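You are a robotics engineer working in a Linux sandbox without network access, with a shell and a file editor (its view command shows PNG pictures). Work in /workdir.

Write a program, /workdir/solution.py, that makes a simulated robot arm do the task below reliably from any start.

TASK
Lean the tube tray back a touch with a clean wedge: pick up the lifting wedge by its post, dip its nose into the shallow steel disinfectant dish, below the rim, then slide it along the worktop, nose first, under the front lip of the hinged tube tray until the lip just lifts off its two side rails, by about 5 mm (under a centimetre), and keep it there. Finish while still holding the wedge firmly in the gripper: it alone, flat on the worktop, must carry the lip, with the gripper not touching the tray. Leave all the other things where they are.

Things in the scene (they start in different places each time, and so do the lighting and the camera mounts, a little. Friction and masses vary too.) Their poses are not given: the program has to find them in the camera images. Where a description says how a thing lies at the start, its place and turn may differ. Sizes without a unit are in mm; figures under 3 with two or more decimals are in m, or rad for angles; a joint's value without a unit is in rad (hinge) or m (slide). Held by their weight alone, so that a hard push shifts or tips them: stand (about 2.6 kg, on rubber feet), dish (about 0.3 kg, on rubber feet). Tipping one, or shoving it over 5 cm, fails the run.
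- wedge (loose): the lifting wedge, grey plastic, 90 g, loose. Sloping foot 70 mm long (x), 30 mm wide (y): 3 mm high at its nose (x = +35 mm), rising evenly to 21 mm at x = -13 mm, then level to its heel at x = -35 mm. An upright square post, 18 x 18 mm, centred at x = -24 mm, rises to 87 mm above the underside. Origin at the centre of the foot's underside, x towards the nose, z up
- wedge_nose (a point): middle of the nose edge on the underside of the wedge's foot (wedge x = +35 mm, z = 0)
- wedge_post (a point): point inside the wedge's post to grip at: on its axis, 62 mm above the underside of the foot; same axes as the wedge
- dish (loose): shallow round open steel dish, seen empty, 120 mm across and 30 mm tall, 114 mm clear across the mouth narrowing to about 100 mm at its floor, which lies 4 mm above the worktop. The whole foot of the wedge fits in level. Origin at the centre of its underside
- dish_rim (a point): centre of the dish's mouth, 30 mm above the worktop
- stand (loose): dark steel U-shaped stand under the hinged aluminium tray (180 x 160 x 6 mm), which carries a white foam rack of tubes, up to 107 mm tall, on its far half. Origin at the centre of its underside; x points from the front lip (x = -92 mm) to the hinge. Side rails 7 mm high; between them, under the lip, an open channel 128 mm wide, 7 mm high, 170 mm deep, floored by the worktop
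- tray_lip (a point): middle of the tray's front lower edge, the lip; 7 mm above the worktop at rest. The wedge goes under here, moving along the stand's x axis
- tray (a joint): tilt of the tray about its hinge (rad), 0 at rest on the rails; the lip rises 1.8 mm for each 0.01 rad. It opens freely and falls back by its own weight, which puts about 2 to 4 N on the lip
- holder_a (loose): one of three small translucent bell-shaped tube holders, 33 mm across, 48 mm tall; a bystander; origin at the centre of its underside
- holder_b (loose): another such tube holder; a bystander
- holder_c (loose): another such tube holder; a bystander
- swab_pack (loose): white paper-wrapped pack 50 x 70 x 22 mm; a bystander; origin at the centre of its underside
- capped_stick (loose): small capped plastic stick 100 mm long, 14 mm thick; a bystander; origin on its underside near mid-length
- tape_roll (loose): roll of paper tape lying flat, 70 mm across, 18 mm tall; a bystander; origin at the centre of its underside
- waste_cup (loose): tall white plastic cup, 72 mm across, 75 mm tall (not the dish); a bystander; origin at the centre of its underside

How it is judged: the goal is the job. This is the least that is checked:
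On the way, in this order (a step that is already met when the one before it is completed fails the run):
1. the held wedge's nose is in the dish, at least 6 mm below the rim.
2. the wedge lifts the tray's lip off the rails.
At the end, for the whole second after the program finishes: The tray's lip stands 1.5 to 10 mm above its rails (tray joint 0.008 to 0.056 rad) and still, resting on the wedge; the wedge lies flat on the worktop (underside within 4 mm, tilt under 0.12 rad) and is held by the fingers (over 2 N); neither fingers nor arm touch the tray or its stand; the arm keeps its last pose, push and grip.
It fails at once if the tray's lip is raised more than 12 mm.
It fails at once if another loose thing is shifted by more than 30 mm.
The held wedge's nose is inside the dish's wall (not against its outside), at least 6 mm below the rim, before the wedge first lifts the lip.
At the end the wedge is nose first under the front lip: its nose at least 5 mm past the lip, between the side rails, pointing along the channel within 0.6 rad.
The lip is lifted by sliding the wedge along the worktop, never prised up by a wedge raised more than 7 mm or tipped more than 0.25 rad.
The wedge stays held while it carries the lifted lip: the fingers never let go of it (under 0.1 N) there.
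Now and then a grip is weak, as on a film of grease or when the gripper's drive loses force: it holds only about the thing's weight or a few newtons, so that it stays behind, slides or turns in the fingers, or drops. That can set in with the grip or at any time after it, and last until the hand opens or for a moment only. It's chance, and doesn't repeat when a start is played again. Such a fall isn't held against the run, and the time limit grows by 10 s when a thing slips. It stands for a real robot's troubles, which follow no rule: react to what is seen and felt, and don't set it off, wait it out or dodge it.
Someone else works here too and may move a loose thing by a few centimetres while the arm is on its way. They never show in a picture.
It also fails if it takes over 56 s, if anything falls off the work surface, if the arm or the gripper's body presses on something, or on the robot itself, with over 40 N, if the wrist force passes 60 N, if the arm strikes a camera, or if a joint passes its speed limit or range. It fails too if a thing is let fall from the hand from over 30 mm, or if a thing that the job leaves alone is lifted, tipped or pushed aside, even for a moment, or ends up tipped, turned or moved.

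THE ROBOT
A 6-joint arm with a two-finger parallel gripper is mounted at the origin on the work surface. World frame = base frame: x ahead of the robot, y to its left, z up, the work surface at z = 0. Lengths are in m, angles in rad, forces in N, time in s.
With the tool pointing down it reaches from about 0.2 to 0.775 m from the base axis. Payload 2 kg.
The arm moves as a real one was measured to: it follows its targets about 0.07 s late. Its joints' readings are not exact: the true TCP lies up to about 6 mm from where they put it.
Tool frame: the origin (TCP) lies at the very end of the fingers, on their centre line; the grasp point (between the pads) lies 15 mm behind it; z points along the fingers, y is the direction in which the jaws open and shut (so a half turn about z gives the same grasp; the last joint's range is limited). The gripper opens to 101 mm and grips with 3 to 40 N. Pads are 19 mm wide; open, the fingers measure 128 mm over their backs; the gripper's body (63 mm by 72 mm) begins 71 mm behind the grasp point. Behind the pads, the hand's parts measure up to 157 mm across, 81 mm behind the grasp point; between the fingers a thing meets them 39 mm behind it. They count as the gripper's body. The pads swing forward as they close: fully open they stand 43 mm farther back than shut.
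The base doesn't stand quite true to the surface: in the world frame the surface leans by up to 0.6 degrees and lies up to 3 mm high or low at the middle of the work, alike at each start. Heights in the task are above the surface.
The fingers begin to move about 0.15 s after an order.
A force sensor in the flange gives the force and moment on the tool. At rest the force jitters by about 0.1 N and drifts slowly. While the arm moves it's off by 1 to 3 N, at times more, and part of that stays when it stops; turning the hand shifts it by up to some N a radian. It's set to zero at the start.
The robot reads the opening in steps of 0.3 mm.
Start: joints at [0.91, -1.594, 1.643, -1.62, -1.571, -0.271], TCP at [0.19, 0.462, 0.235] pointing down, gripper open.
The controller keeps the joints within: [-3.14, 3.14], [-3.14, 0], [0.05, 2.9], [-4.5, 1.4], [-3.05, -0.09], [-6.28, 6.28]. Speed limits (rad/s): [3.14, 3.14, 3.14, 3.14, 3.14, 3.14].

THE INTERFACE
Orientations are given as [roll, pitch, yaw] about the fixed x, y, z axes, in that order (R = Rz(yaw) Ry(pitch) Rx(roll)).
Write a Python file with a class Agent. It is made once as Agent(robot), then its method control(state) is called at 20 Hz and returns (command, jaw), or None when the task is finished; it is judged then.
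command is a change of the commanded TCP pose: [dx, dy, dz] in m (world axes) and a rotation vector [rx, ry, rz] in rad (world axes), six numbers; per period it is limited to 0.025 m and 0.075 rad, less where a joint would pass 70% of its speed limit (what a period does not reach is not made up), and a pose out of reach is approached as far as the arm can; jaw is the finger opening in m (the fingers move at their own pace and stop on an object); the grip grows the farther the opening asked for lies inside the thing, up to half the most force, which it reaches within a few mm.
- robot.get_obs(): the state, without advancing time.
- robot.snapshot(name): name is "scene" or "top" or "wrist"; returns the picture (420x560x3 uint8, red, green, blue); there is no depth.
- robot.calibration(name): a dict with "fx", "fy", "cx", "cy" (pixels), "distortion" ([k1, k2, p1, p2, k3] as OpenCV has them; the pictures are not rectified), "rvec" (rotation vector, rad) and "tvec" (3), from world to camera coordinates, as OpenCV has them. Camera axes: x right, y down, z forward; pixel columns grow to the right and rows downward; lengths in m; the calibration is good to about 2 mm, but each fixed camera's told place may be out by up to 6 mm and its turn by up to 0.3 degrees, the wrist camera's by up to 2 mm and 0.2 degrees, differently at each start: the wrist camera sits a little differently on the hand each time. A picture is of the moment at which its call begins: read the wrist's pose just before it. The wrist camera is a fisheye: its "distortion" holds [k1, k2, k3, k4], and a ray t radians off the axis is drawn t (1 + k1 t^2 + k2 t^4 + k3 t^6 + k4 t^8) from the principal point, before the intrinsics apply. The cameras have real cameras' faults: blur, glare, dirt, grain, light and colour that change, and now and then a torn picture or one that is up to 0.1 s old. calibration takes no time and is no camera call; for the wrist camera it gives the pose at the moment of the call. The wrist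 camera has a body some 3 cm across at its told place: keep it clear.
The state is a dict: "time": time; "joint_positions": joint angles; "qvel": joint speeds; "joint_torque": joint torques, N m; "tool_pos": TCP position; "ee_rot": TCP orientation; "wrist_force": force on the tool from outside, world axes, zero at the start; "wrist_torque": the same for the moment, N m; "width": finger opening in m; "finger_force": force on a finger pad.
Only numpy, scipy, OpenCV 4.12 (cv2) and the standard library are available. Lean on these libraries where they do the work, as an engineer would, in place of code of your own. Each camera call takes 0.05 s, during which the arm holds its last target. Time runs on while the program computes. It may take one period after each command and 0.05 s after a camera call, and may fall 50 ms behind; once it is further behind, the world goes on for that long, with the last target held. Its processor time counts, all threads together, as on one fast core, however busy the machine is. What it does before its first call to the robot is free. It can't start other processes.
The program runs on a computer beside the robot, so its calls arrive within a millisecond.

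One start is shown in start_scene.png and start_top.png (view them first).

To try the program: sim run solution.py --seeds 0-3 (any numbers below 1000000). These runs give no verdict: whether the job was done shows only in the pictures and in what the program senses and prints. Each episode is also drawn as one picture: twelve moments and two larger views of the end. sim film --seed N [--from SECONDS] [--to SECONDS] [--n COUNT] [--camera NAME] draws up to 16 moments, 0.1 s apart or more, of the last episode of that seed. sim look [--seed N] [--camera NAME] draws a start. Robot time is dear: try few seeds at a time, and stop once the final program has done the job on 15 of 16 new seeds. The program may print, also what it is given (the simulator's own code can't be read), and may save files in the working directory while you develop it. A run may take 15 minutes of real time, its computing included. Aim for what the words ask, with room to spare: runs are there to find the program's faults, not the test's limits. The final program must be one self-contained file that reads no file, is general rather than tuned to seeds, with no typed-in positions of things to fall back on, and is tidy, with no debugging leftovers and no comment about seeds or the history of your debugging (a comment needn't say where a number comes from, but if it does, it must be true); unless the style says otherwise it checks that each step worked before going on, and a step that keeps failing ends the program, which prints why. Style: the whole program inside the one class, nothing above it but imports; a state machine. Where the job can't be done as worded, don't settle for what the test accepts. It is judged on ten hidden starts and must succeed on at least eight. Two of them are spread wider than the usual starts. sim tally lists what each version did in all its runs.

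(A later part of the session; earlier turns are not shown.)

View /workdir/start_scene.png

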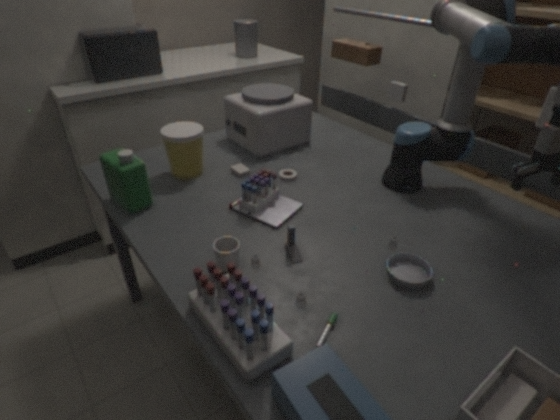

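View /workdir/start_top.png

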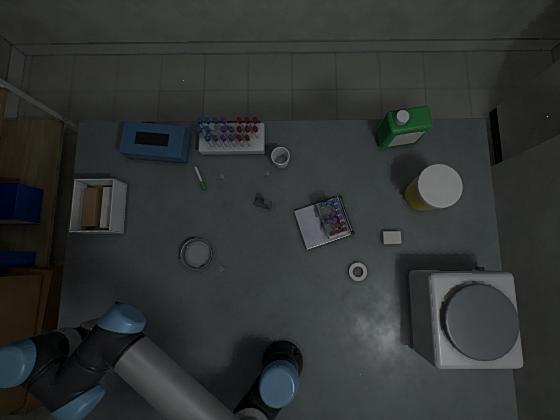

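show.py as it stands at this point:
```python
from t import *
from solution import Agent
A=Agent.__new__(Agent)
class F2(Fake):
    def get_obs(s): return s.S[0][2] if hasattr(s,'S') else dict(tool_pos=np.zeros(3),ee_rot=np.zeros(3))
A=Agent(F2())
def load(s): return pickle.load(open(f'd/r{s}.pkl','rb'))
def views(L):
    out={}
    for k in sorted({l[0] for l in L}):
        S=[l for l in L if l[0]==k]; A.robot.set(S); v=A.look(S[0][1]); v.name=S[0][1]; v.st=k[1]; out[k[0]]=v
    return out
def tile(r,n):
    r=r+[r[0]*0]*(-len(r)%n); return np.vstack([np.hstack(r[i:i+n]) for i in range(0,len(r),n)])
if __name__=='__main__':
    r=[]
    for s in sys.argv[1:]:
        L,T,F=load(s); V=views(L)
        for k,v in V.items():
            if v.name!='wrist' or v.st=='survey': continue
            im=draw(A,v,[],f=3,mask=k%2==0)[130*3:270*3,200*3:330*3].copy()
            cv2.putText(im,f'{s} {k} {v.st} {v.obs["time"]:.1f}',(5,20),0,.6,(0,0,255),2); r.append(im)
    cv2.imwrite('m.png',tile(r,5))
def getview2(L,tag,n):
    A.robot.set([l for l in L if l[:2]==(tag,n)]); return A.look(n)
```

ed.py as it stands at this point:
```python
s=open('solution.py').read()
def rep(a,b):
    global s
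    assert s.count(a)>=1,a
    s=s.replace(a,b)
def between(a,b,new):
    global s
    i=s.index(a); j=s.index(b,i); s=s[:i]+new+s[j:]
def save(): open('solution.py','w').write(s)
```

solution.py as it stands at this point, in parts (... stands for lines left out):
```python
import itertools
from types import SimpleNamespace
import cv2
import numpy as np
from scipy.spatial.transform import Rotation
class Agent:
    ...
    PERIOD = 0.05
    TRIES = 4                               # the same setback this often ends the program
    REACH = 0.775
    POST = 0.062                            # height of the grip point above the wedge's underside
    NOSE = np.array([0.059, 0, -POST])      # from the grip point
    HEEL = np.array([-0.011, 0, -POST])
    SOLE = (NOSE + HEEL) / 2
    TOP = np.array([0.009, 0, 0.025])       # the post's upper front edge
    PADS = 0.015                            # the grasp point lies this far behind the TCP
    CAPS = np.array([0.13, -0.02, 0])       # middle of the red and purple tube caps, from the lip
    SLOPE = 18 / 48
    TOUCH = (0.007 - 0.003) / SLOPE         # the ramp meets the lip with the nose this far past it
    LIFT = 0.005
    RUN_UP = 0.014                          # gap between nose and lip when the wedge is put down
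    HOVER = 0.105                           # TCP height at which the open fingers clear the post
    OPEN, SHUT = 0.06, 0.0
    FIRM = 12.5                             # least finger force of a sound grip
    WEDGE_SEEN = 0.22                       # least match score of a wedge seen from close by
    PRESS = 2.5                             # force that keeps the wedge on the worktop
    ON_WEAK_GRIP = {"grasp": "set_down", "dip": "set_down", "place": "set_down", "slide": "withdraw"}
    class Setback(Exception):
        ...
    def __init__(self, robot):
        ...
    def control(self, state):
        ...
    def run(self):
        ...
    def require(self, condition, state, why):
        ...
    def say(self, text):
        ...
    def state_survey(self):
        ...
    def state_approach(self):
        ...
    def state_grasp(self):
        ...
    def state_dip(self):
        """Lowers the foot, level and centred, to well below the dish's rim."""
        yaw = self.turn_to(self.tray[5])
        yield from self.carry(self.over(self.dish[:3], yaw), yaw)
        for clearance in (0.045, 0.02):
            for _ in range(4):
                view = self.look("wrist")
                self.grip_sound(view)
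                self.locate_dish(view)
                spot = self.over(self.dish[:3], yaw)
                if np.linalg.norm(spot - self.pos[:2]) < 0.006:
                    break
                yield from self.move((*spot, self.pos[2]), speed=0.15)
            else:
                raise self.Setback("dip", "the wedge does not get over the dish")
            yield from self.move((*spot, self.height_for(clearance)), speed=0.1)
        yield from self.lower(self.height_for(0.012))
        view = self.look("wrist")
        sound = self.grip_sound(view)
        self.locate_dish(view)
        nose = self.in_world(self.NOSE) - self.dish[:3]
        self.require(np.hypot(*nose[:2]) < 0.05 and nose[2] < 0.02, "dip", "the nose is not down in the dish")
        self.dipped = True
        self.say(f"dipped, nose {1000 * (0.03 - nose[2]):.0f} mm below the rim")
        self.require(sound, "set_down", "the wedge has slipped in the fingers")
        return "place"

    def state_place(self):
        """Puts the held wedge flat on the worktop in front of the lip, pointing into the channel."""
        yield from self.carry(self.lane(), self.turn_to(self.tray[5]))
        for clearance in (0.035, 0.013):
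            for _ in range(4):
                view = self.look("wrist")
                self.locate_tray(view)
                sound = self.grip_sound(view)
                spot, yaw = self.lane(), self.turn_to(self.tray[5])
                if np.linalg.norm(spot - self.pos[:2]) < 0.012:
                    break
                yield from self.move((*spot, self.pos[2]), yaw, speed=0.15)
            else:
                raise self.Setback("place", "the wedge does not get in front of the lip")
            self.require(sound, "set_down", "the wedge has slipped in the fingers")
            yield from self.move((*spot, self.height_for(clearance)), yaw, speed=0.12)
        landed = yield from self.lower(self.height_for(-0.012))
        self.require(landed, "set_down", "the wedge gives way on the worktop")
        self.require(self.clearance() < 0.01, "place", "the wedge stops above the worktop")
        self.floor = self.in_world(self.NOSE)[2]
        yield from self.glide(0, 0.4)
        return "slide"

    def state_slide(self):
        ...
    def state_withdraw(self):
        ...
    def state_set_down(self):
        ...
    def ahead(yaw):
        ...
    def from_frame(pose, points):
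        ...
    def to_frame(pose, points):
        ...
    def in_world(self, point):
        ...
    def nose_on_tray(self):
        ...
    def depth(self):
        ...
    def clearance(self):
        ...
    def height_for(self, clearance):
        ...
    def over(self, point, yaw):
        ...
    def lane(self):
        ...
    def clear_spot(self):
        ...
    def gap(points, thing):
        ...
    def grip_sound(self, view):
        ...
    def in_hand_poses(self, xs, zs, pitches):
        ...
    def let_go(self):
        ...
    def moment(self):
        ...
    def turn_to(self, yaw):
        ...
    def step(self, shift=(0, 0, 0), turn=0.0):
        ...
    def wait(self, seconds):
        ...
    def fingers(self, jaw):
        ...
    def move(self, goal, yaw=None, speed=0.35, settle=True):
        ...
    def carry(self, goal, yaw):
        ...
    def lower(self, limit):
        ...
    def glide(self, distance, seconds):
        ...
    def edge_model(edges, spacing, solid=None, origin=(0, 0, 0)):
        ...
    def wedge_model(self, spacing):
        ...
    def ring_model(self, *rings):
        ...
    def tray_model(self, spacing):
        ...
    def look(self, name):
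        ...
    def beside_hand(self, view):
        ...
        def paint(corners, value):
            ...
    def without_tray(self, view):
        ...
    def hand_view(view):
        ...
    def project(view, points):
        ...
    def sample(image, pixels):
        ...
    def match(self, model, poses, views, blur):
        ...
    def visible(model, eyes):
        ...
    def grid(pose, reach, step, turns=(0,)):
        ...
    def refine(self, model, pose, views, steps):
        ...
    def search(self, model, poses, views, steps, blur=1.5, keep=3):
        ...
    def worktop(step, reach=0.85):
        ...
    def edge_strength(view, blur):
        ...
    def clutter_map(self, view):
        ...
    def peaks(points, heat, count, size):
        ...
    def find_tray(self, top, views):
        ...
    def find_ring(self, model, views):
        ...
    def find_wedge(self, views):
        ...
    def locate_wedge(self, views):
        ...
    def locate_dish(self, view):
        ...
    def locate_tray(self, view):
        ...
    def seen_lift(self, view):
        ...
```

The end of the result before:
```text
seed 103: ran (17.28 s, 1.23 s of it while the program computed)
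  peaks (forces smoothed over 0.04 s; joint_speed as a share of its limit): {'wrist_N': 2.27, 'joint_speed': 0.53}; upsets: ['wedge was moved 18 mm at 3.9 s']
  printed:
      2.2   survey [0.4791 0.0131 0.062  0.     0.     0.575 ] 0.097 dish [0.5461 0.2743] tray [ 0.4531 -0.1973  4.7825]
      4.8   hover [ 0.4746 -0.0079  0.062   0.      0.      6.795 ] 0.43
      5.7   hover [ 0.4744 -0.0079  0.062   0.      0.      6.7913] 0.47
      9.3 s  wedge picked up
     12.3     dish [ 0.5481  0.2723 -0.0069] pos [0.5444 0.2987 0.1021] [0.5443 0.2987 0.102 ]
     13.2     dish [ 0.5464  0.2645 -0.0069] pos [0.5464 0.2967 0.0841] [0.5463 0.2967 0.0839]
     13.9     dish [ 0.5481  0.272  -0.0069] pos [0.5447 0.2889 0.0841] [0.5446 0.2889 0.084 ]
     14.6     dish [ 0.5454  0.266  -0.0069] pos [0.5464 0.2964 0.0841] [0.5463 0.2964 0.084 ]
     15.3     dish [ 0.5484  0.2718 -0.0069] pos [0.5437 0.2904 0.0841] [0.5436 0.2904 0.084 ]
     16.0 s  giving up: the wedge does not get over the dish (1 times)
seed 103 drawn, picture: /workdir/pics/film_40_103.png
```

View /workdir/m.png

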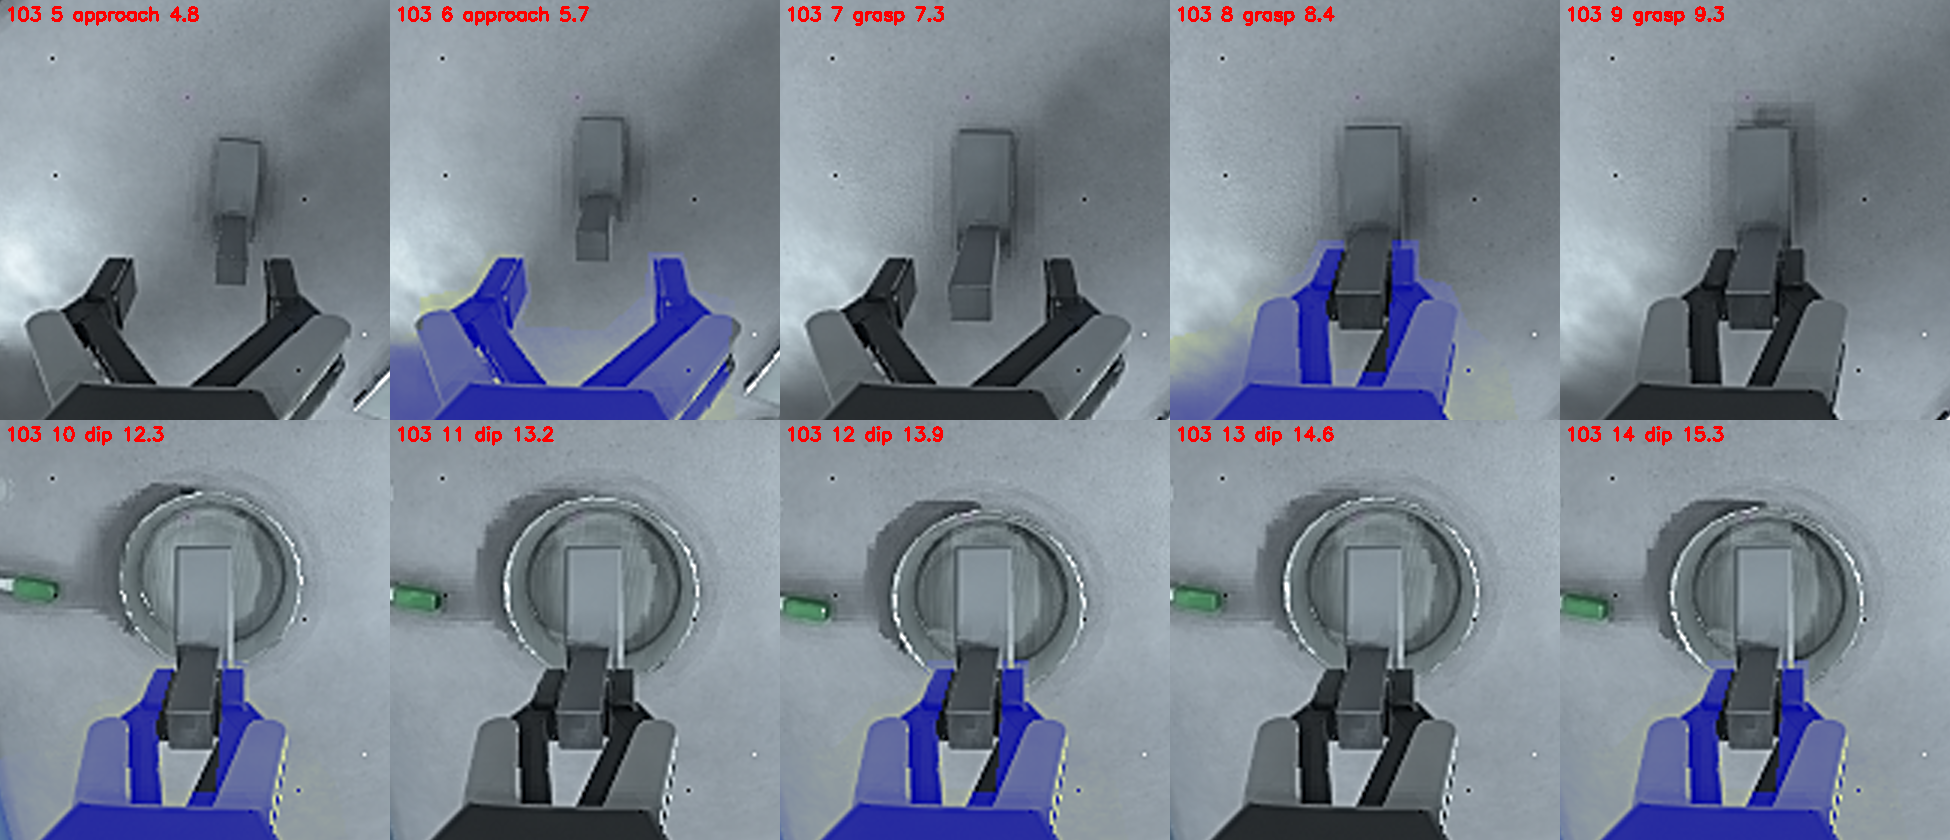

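```bash
cd /workdir; cat > t10.py <<'E'
from show import *
D=[]
for s in [103,3,4,5,6,7,8,9,10,11,'7fa','2fb','4fc']:
    L,T,F=load(s); V=[v for v in views([l for l in L if l[0][1]=='dip']).values()]
    D.append((s,V,[f[3] for f in F if f[3] is not None][-1]))
rim=A.ring_model((58.5,30))
R=np.arange(42,64,1.)
acc=[];acc2=[]
for s,V,d in D:
    for v in V:
        p,sc=A.search(rim,A.grid(d,.012,.002),[v],(.002,.002,0,0,0,0))
        acc.append([A.match(A.ring_model((r,4)),p[None],[v],.8)[0] for r in R]); acc2.append([A.match(A.ring_model((r,30)),p[None],[v],.8)[0] for r in R])
print(R);print(np.mean(acc,0).round(2));print(np.mean(acc2,0).round(2))
for rings in [((58.5,30),(49,4)),((58.5,30),),((58.5,30),(50,4)),((58.5,30),(47,4)),((58.5,30),(52,4))]:
    m=A.ring_model(*rings); out=[]
    for s,V,d in D:
        P=np.array([A.search(m,A.grid(d,.04,.004),[v],(.002,.002,0,0,0,0))[0][:2] for v in V]); out.append(np.linalg.norm(P[:,None]-P,axis=2).max()*1000)
    print(rings,np.round(out,1))
s,V,d=D[0]; cv2.imwrite('m.png',np.hstack([draw(A,v,[(A.dish_model,A.search(A.dish_model,A.grid(d,.04,.004),[v],(.002,.002,0,0,0,0))[0],(0,0,255))],f=8)[145*8:225*8,228*8:312*8] for v in V[1:3]]))
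E
python3 t10.py
```

View /workdir/m.png

```text
[42. 43. 44. 45. 46. 47. 48. 49. 50. 51. 52. 53. 54. 55. 56. 57. 58. 59. 60. 61. 62. 63.]
[0.19 0.2  0.22 0.25 0.29 0.33 0.38 0.42 0.46 0.48 0.49 0.49 0.49 0.5  0.5  0.5  0.48 0.46 0.44 0.42 0.41 0.4 ]
[0.26 0.27 0.29 0.3  0.32 0.34 0.36 0.38 0.39 0.4  0.42 0.43 0.45 0.47 0.5  0.53 0.54 0.53 0.49 0.45 0.4  0.36]
((58.5, 30), (49, 4)) [7.9 2.2 1.1 1.3 4.8 5.4 1.2 1.3 1.4 8.3 2.7 5.1 2.4]
((58.5, 30),) [4.4 2.4 2.3 1.3 4.8 3.8 2.5 1.5 3.4 9.1 2.4 3.  4.5]
((58.5, 30), (50, 4)) [8.5 1.8 1.3 2.  5.5 5.8 1.6 1.  1.1 7.9 2.7 4.6 2.4]
((58.5, 30), (47, 4)) [9.3 8.5 7.3 6.1 4.9 4.3 4.  1.1 5.4 7.6 5.1 4.3 8.1]
((58.5, 30), (52, 4)) [6.9 1.  2.  2.  4.6 2.1 5.8 1.5 3.4 7.  1.6 4.1 5. ]
```

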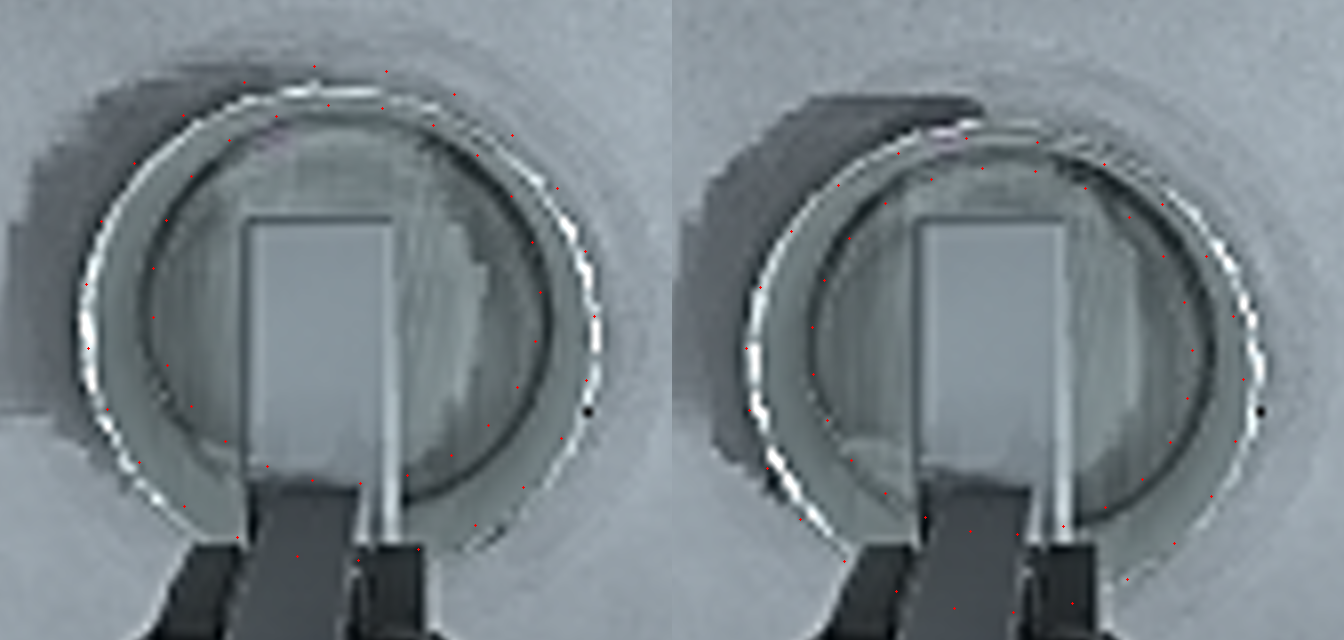

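```bash
cd /workdir; python3 - <<'E'
from ed import *
rep("(49, 4)","(52, 4)")
rep("np.linalg.norm(spot - self.pos[:2]) < 0.006","np.linalg.norm(spot - self.pos[:2]) < 0.012")
save()
from show import *
im=np.full((900,1500,3),255,'u1')
for i,s in enumerate([2,3,4,5,6,7,8,9,10,11,'7fa','2fb','4fc','10fa','9fc']):
    L,T,F=load(s); j=max(k for k,t in enumerate(T) if t[0]=='place'); S=T[j+1:]
    y=S[0][3]; a=A.ahead(y); b=A.ahead(y+np.pi/2)
    d=np.array([(t[1]['tool_pos']-S[-1][1]['tool_pos'])@a for t in S])*1000; m=np.array([t[1]['wrist_torque']@b for t in S]); m-=m[0]
    fz=np.array([t[1]['wrist_force'][2] for t in S]); fz-=np.median([t[1]['wrist_force'][2] for t in T[j-30:j-20]])
    half=(np.median(m[(d>-22)&(d<-18)])+np.median(m[d>-8]))/2; k=np.argmax((m>half)&(d>-20))
    print(s,'travel after step %.1f mm -> lift %.1f'%(-d[k],-d[k]*.375),'step %.2f'%(np.median(m[d>-8])-np.median(m[(d>-22)&(d<-18)])),'Fz',fz.min().round(1),fz[-1].round(1))
    ox,oy=(i%5)*300+280,(i//5)*300+250
    cv2.polylines(im,[np.c_[ox+d*6,oy-m*170].astype('i4')],False,(200,0,0),1); cv2.line(im,(int(ox-13.3*6),oy),(int(ox-13.3*6),oy-220),(0,0,255),1); cv2.putText(im,str(s),(ox-250,oy-200),0,.7,0,2)
cv2.imwrite('m.png',im)
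E
```

View /workdir/m.png

```text
2 travel after step 13.3 mm -> lift 5.0 step 0.92 Fz 3.1 3.3
3 travel after step 12.9 mm -> lift 4.9 step 0.96 Fz 2.4 3.0
4 travel after step 13.3 mm -> lift 5.0 step 0.70 Fz 2.0 2.7
5 travel after step 13.3 mm -> lift 5.0 step 0.73 Fz 2.2 2.4
6 travel after step 13.0 mm -> lift 4.9 step 0.72 Fz 1.4 2.8
7 travel after step 13.0 mm -> lift 4.9 step 0.86 Fz 1.4 2.5
8 travel after step 12.9 mm -> lift 4.9 step 0.87 Fz 2.0 2.8
9 travel after step 12.9 mm -> lift 4.8 step 0.89 Fz 2.0 2.4
10 travel after step 13.0 mm -> lift 4.9 step 0.71 Fz 2.0 2.5
11 travel after step 13.3 mm -> lift 5.0 step 0.76 Fz 2.3 2.4
7fa travel after step 13.0 mm -> lift 4.9 step 0.79 Fz 2.8 3.5
2fb travel after step 13.0 mm -> lift 4.9 step 0.90 Fz 2.2 2.6
4fc travel after step 13.0 mm -> lift 4.9 step 0.67 Fz 2.2 3.2
10fa travel after step 13.4 mm -> lift 5.0 step 0.65 Fz 2.5 2.6
9fc travel after step 12.9 mm -> lift 4.9 step 0.77 Fz 2.5 2.9
```

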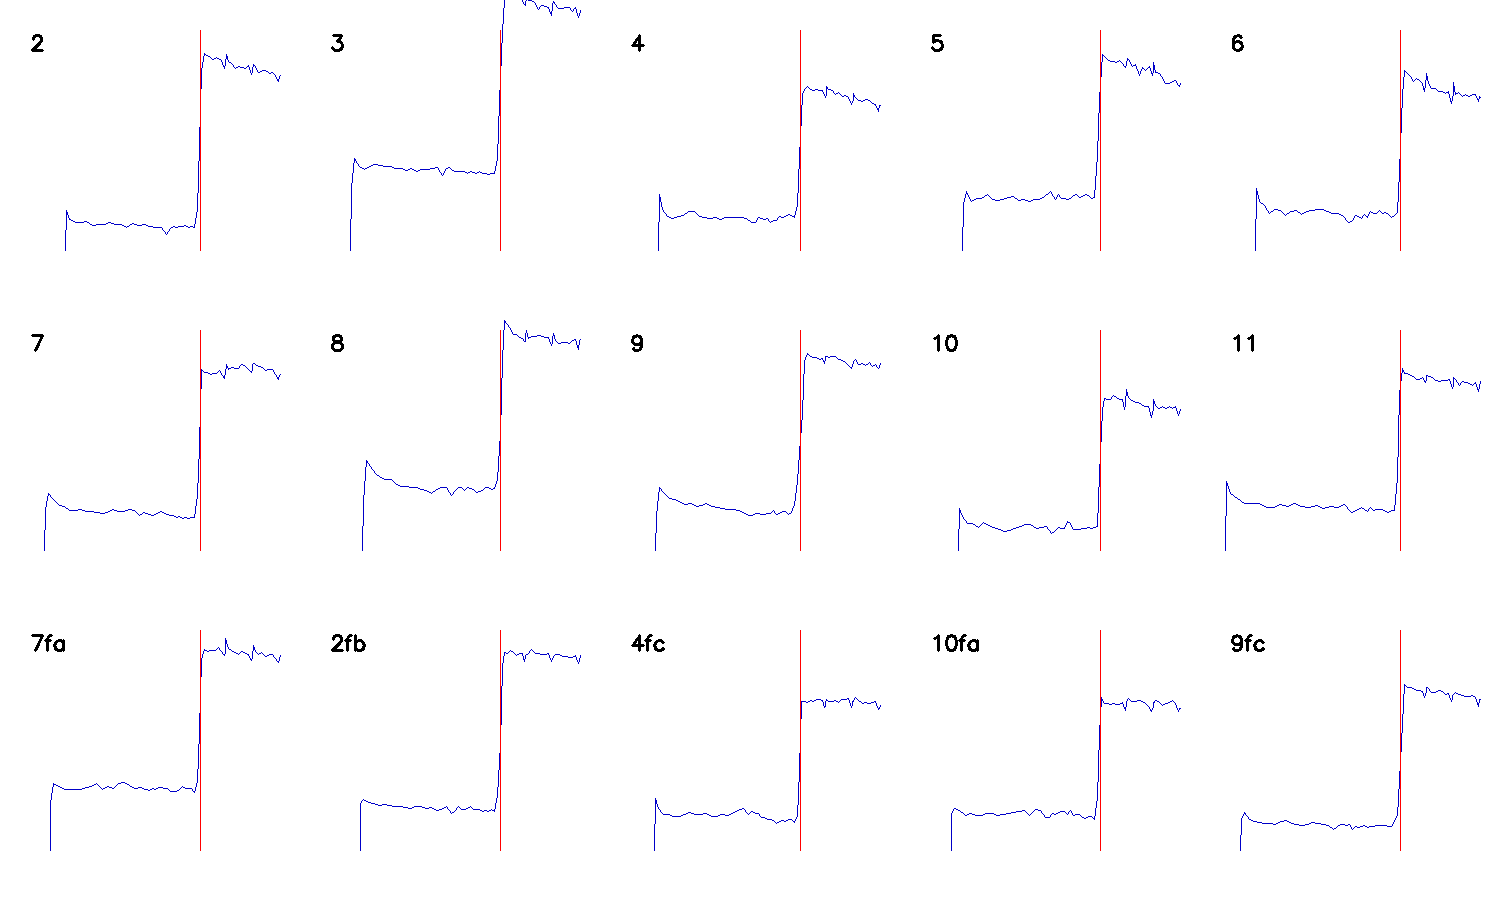

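```bash
cd /workdir; sim run solution.py --seeds 200-205 | grep -v drawn
```

```text
seed 200: ran (38.91 s, 1.46 s of it while the program computed)
  peaks (forces smoothed over 0.04 s; joint_speed as a share of its limit): {'wrist_N': 12.82, 'joint_speed': 0.49}
  printed:
      9.0 s  wedge picked up
     12.4 s  the grip has gone weak; next: set_down
     20.9 s  wedge picked up
     25.7 s  dipped, nose 18 mm below the rim
     37.4 s  done: lip lifted 5.0 mm by the slide's length, 5.5 mm by sight; grip 18 N
seed 201: ran (29.67 s, 1.23 s of it while the program computed)
  peaks (forces smoothed over 0.04 s; joint_speed as a share of its limit): {'wrist_N': 7.02, 'joint_speed': 0.46}
  printed:
      9.8 s  wedge picked up
     15.7 s  dipped, nose 19 mm below the rim
     28.1 s  done: lip lifted 5.0 mm by the slide's length, 4.5 mm by sight; grip 19 N
seed 202: ran (27.83 s, 1.28 s of it while the program computed)
  peaks (forces smoothed over 0.04 s; joint_speed as a share of its limit): {'wrist_N': 11.76, 'joint_speed': 0.4}
  printed:
     10.0 s  wedge picked up
     15.6 s  dipped, nose 18 mm below the rim
     26.3 s  done: lip lifted 5.0 mm by the slide's length, 5.3 mm by sight; grip 19 N
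seed 203: ran (34.43 s, 1.43 s of it while the program computed)
  peaks (forces smoothed over 0.04 s; joint_speed as a share of its limit): {'wrist_N': 9.03, 'joint_speed': 0.52}; upsets: ['wedge was moved 23 mm at 4.7 s']
  printed:
      9.2 s  the grip has gone weak; next: set_down
     14.8 s  wedge picked up
     21.0 s  dipped, nose 18 mm below the rim
     32.9 s  done: lip lifted 5.0 mm by the slide's length, 4.8 mm by sight; grip 18 N
seed 204: ran (27.35 s, 1.2 s of it while the program computed)
  peaks (forces smoothed over 0.04 s; joint_speed as a share of its limit): {'wrist_N': 8.03, 'joint_speed': 0.53}
  printed:
      9.1 s  wedge picked up
     14.9 s  dipped, nose 18 mm below the rim
     25.8 s  done: lip lifted 5.0 mm by the slide's length, 6.8 mm by sight; grip 18 N
seed 205: ran (28.46 s, 1.41 s of it while the program computed)
  peaks (forces smoothed over 0.04 s; joint_speed as a share of its limit): {'wrist_N': 6.69, 'joint_speed': 0.44}; upsets: ['wedge was moved 21 mm at 4.1 s']
  printed:
     10.3 s  wedge picked up
     15.3 s  dipped, nose 18 mm below the rim
     26.9 s  done: lip lifted 5.0 mm by the slide's length, 5.3 mm by sight; grip 18 N
6 run
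```

```bash
cd /workdir; sim run solution.py --seeds 206-210 | grep -v drawn; ls pics | grep _200
```

```bash
cd /workdir; sim film --seed 200 --from 11.5 --to 21 --n 16 --camera wrist; cp $(ls -t pics/part_*_200.png | head -1) m.png
```

View /workdir/m.png

```text
seed 206: ran (27.11 s, 1.36 s of it while the program computed)
  peaks (forces smoothed over 0.04 s; joint_speed as a share of its limit): {'wrist_N': 4.63, 'joint_speed': 0.42}; upsets: ['wedge was moved 22 mm at 4.3 s']
  printed:
      8.8 s  wedge picked up
     14.0 s  dipped, nose 18 mm below the rim
     25.6 s  done: lip lifted 5.0 mm by the slide's length, 4.8 mm by sight; grip 18 N
seed 207: ran (32.27 s, 1.47 s of it while the program computed)
  peaks (forces smoothed over 0.04 s; joint_speed as a share of its limit): {'wrist_N': 15.99, 'joint_speed': 0.51}; upsets: ['wedge was moved 16 mm at 1.3 s']
  printed:
      9.3 s  the grip has gone weak; next: set_down
     15.0 s  wedge picked up
     20.1 s  dipped, nose 18 mm below the rim
     30.7 s  done: lip lifted 5.0 mm by the slide's length, 5.8 mm by sight; grip 18 N
seed 208: ran (29.27 s, 1.52 s of it while the program computed)
  peaks (forces smoothed over 0.04 s; joint_speed as a share of its limit): {'wrist_N': 12.43, 'joint_speed': 0.51}
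  printed:
     11.5 s  wedge picked up
     17.8 s  dipped, nose 18 mm below the rim
     27.7 s  done: lip lifted 5.0 mm by the slide's length, 3.8 mm by sight; grip 18 N
seed 209: ran (27.29 s, 1.19 s of it while the program computed)
  peaks (forces smoothed over 0.04 s; joint_speed as a share of its limit): {'wrist_N': 6.36, 'joint_speed': 0.47}
  printed:
      8.3 s  wedge picked up
     14.6 s  dipped, nose 18 mm below the rim
     25.7 s  done: lip lifted 5.0 mm by the slide's length, 3.5 mm by sight; grip 18 N
seed 210: ran (26.67 s, 1.32 s of it while the program computed)
  peaks (forces smoothed over 0.04 s; joint_speed as a share of its limit): {'wrist_N': 5.07, 'joint_speed': 0.49}; upsets: ['wedge was moved 23 mm at 4.1 s']
  printed:
      8.6 s  wedge picked up
     14.9 s  dipped, nose 18 mm below the rim
     25.1 s  done: lip lifted 5.0 mm by the slide's length, 5.8 mm by sight; grip 17 N
5 run
film_46_200.png
```

```text
picture: /workdir/pics/part_2_200.png
```

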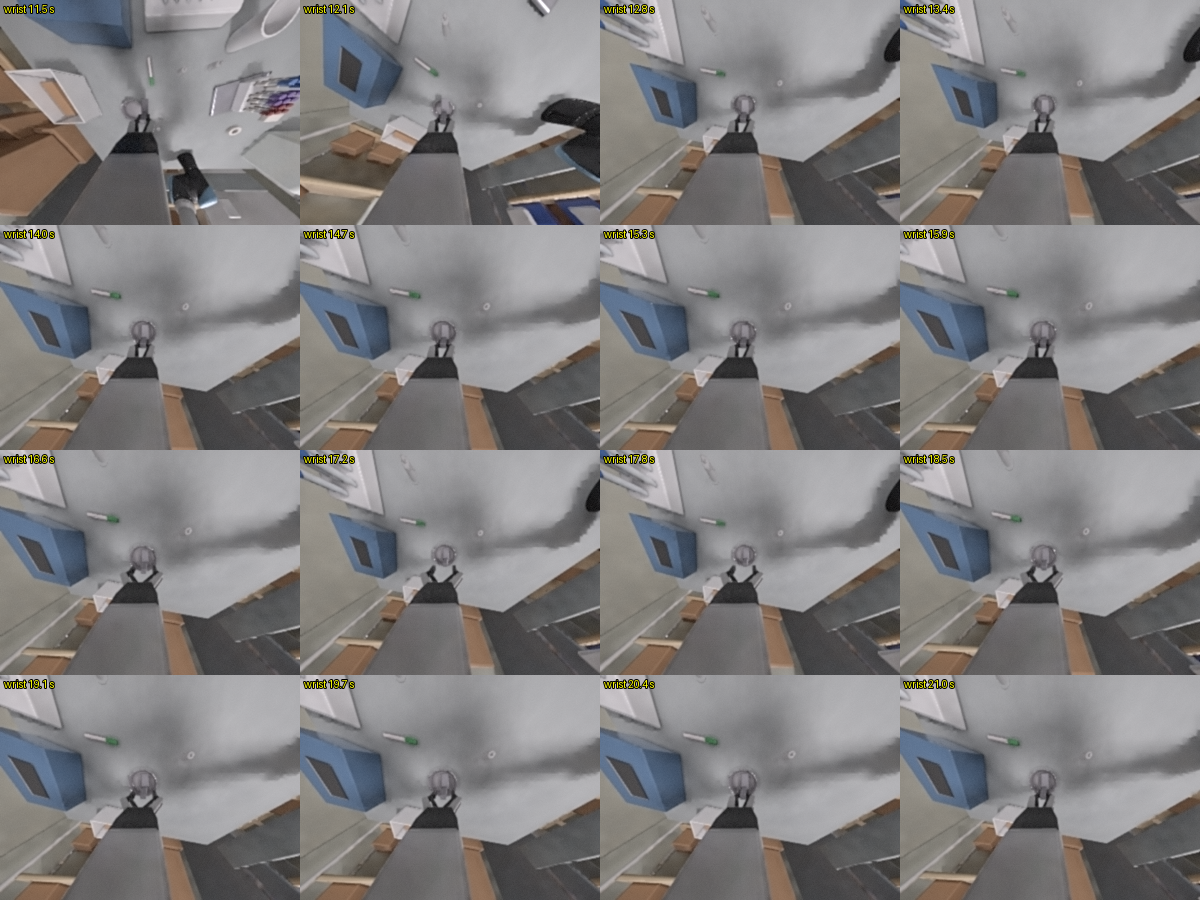

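```bash
cd /workdir; sim run solution.py --seeds 211-215 | grep -v drawn; python3 - <<'E'
import cv2,numpy as np,glob
r=[];q=[]
for s in range(200,216):
    im=cv2.imread(sorted(glob.glob(f'pics/film_*_{s}.png'))[-1])
    w=im[675+110:675+290,170:410].copy(); cv2.putText(w,str(s),(3,18),0,.6,(0,0,255),2)
    r.append(cv2.resize(w,None,fx=1.7,fy=1.7,interpolation=cv2.INTER_CUBIC))
    q.append(cv2.resize(np.hstack([im[70:210,70:260],im[450+70:450+210,970:1160]]),None,fx=1.25,fy=1.25,interpolation=cv2.INTER_CUBIC))
cv2.imwrite('m.png',np.vstack([np.hstack(r[i:i+4]) for i in range(0,16,4)]))
cv2.imwrite('m2.png',np.vstack([np.hstack(q[i:i+4]) for i in range(0,16,4)]))
E
sim tally | tail -25; grep -nE "note\(|seed|debug|open\(" solution.py
```

View /workdir/m.png

View /workdir/m2.png

```text
seed 211: ran (27.26 s, 1.16 s of it while the program computed)
  peaks (forces smoothed over 0.04 s; joint_speed as a share of its limit): {'wrist_N': 17.24, 'joint_speed': 0.43}; upsets: ['wedge was moved 22 mm at 4.5 s']
  printed:
      9.7 s  wedge picked up
     14.7 s  dipped, nose 18 mm below the rim
     25.7 s  done: lip lifted 5.0 mm by the slide's length, 5.0 mm by sight; grip 17 N
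seed 212: ran (26.77 s, 1.27 s of it while the program computed)
  peaks (forces smoothed over 0.04 s; joint_speed as a share of its limit): {'wrist_N': 13.47, 'joint_speed': 0.5}
  printed:
      9.5 s  wedge picked up
     15.4 s  dipped, nose 19 mm below the rim
     25.2 s  done: lip lifted 5.0 mm by the slide's length, 5.5 mm by sight; grip 18 N
seed 213: ran (27.88 s, 1.23 s of it while the program computed)
  peaks (forces smoothed over 0.04 s; joint_speed as a share of its limit): {'wrist_N': 10.19, 'joint_speed': 0.47}
  printed:
      9.3 s  wedge picked up
     15.0 s  dipped, nose 18 mm below the rim
     26.3 s  done: lip lifted 5.0 mm by the slide's length, 4.3 mm by sight; grip 18 N
seed 214: ran (26.65 s, 1.3 s of it while the program computed)
  peaks (forces smoothed over 0.04 s; joint_speed as a share of its limit): {'wrist_N': 10.84, 'joint_speed': 0.59}; upsets: ['wedge was moved 24 mm at 3.8 s']
  printed:
      9.3 s  wedge picked up
     15.1 s  dipped, nose 19 mm below the rim
     25.1 s  done: lip lifted 5.0 mm by the slide's length, 7.3 mm by sight; grip 17 N
seed 215: ran (33.92 s, 1.52 s of it while the program computed)
  peaks (forces smoothed over 0.04 s; joint_speed as a share of its limit): {'wrist_N': 8.33, 'joint_speed': 0.52}; upsets: ['wedge was moved 25 mm at 1.7 s']
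  printed:
      9.0 s  the grip has gone weak; next: set_down
     14.5 s  wedge picked up
     20.6 s  dipped, nose 18 mm below the rim
     32.4 s  done: lip lifted 5.0 mm by the slide's length, 6.0 mm by sight; grip 18 N
5 run
versions 1-5: 24 runs
version 6, dev.py: 1 runs, on seeds 10; peak wrist force 2 N, highest fall 0 mm, largest shift of a thing to be left alone 0 mm
version 7, dev.py: 1 runs, on seeds 6; peak wrist force 3 N, highest fall 0 mm, largest shift of a thing to be left alone 0 mm
version 8, dev.py: 1 runs, on seeds 8; peak wrist force 3 N, highest fall 1 mm, largest shift of a thing to be left alone 0 mm
version 9, dev.py: 1 runs, on seeds 10; peak wrist force 6 N, highest fall 40 mm, largest shift of a thing to be left alone 0 mm
version 10, dev.py: 1 runs, on seeds 6; peak wrist force 2 N, highest fall 10 mm, largest shift of a thing to be left alone 0 mm
version 11, dev.py: 1 runs, on seeds 9; peak wrist force 12 N, highest fall 0 mm, largest shift of a thing to be left alone 0 mm
version 12, dev.py: 1 runs, on seeds 7; peak wrist force 9 N, highest fall 0 mm, largest shift of a thing to be left alone 0 mm
version 13, dev.py: 1 runs, on seeds 2; peak wrist force 7 N, highest fall 0 mm, largest shift of a thing to be left alone 0 mm
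version 14, dev.py: 1 runs, on seeds 4; peak wrist force 9 N, highest fall 0 mm, largest shift of a thing to be left alone 0 mm
version 15, solution.py: 6 runs, on seeds 100-105; peak wrist force 13 N, highest fall 0 mm, largest shift of a thing to be left alone 0 mm
version 16, dev.py: 1 runs, on seeds 103; peak wrist force 2 N, highest fall 0 mm, largest shift of a thing to be left alone 0 mm
version 17, solution.py as it stands: 16 runs, on seeds 200-215; peak wrist force 17 N, highest fall 0 mm, largest shift of a thing to be left alone 0 mm
```

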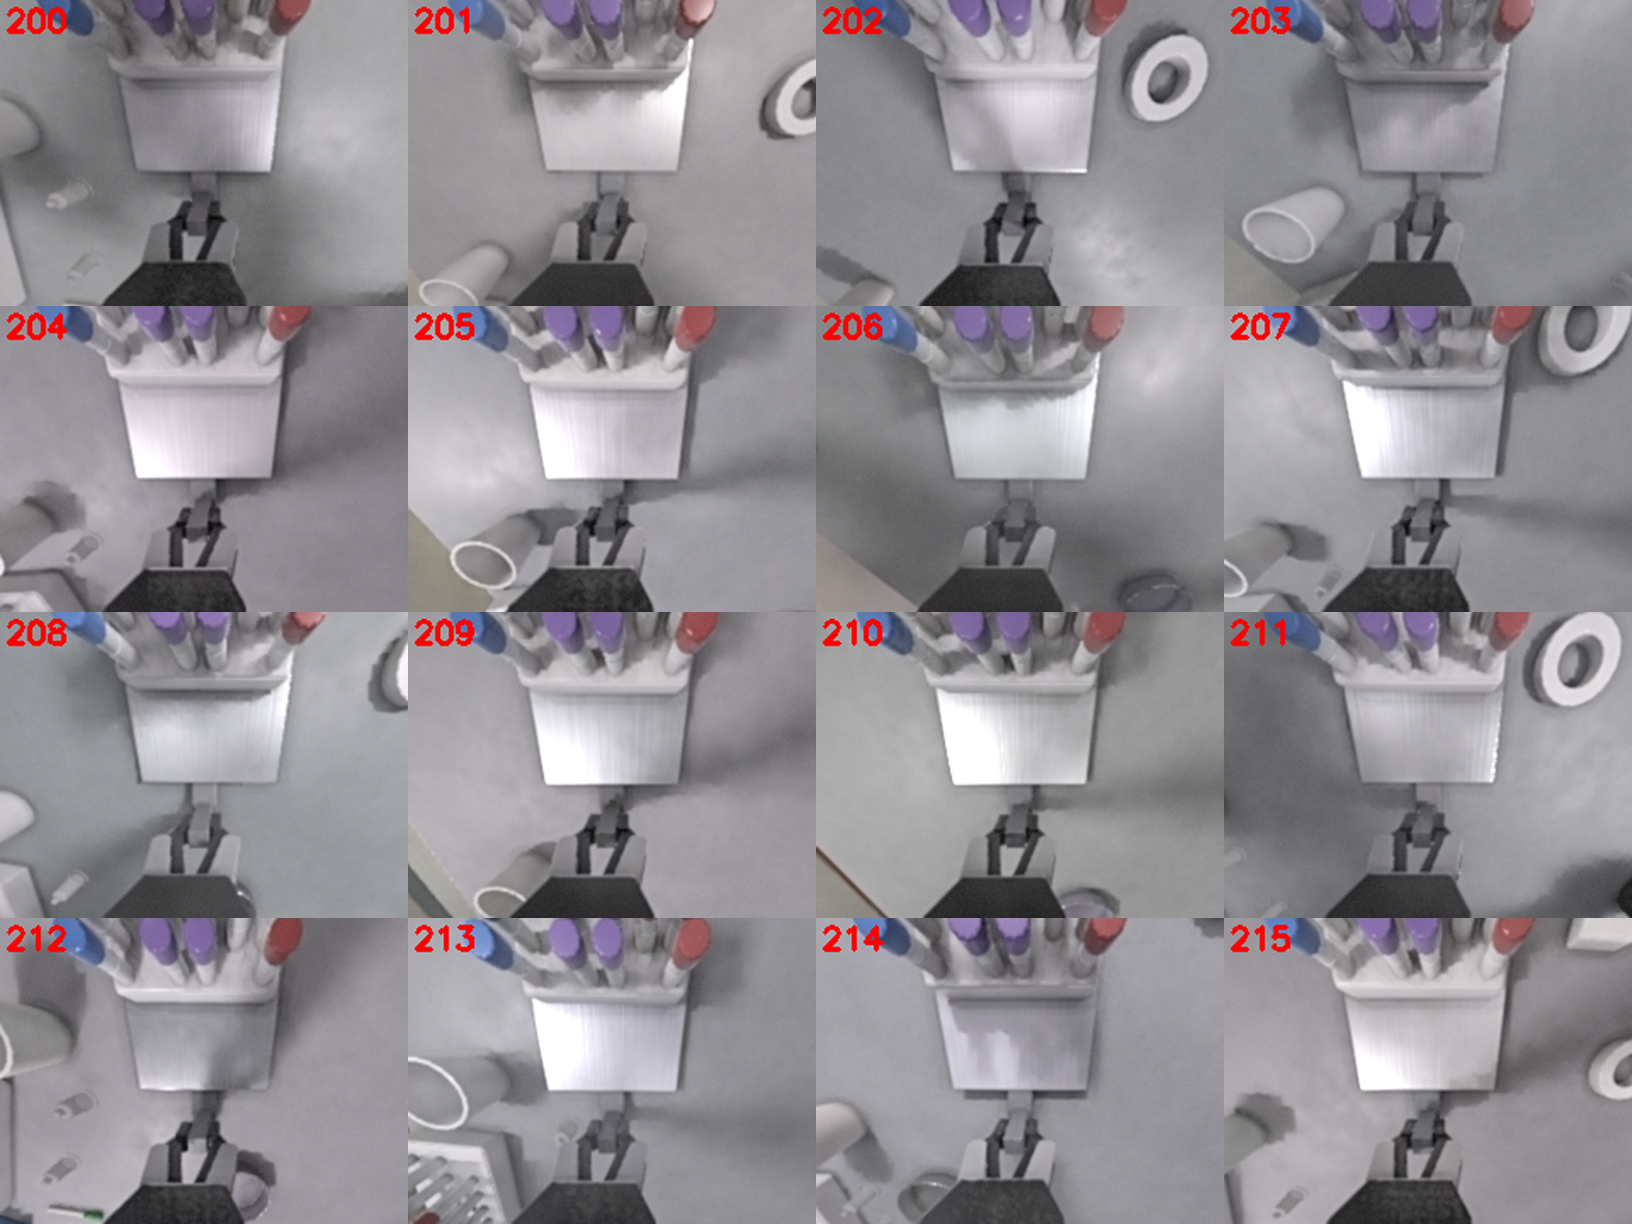

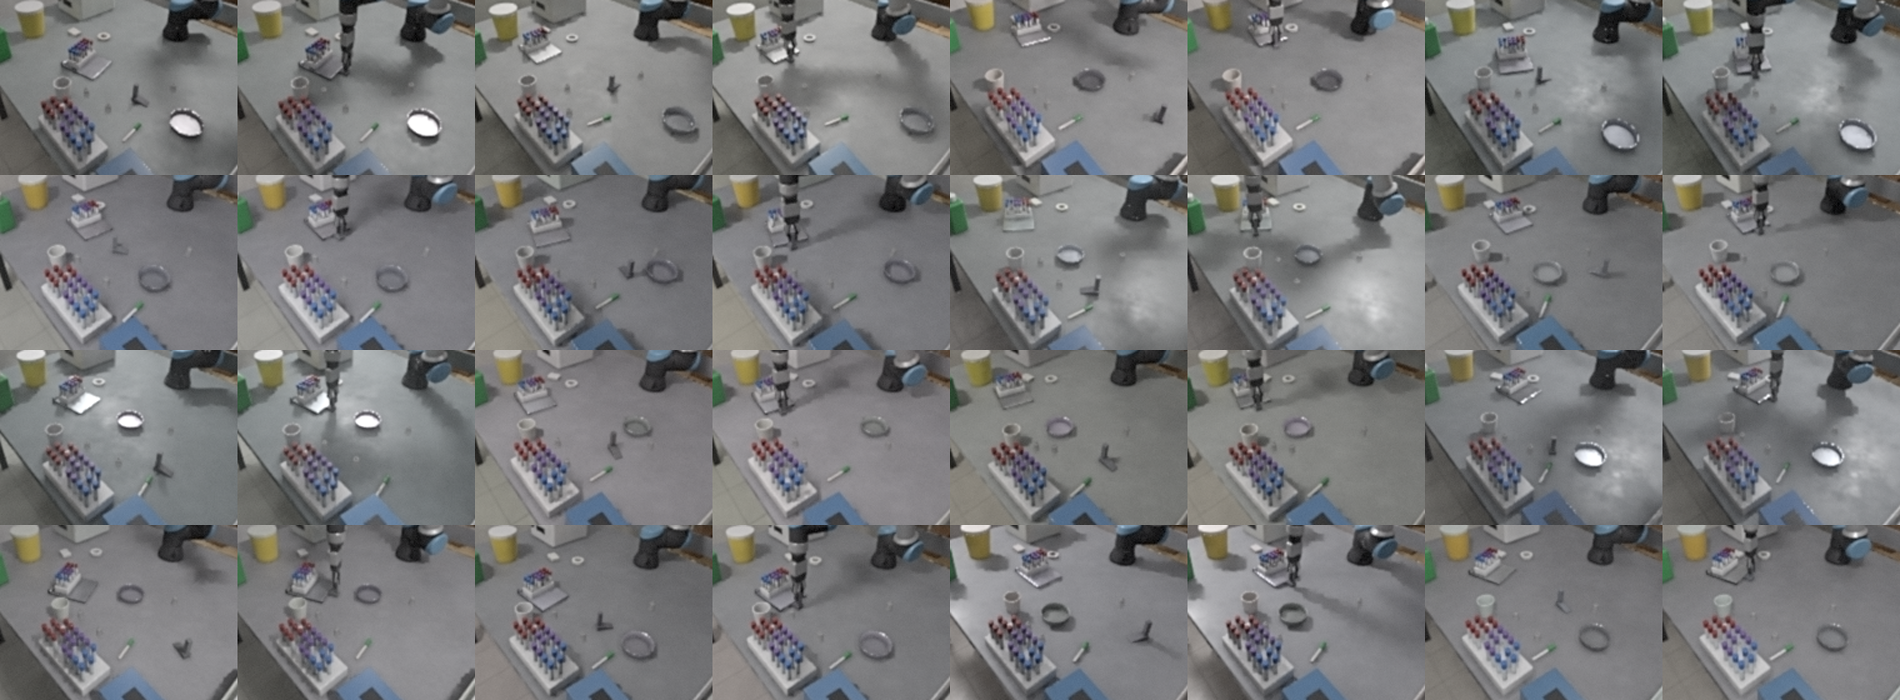

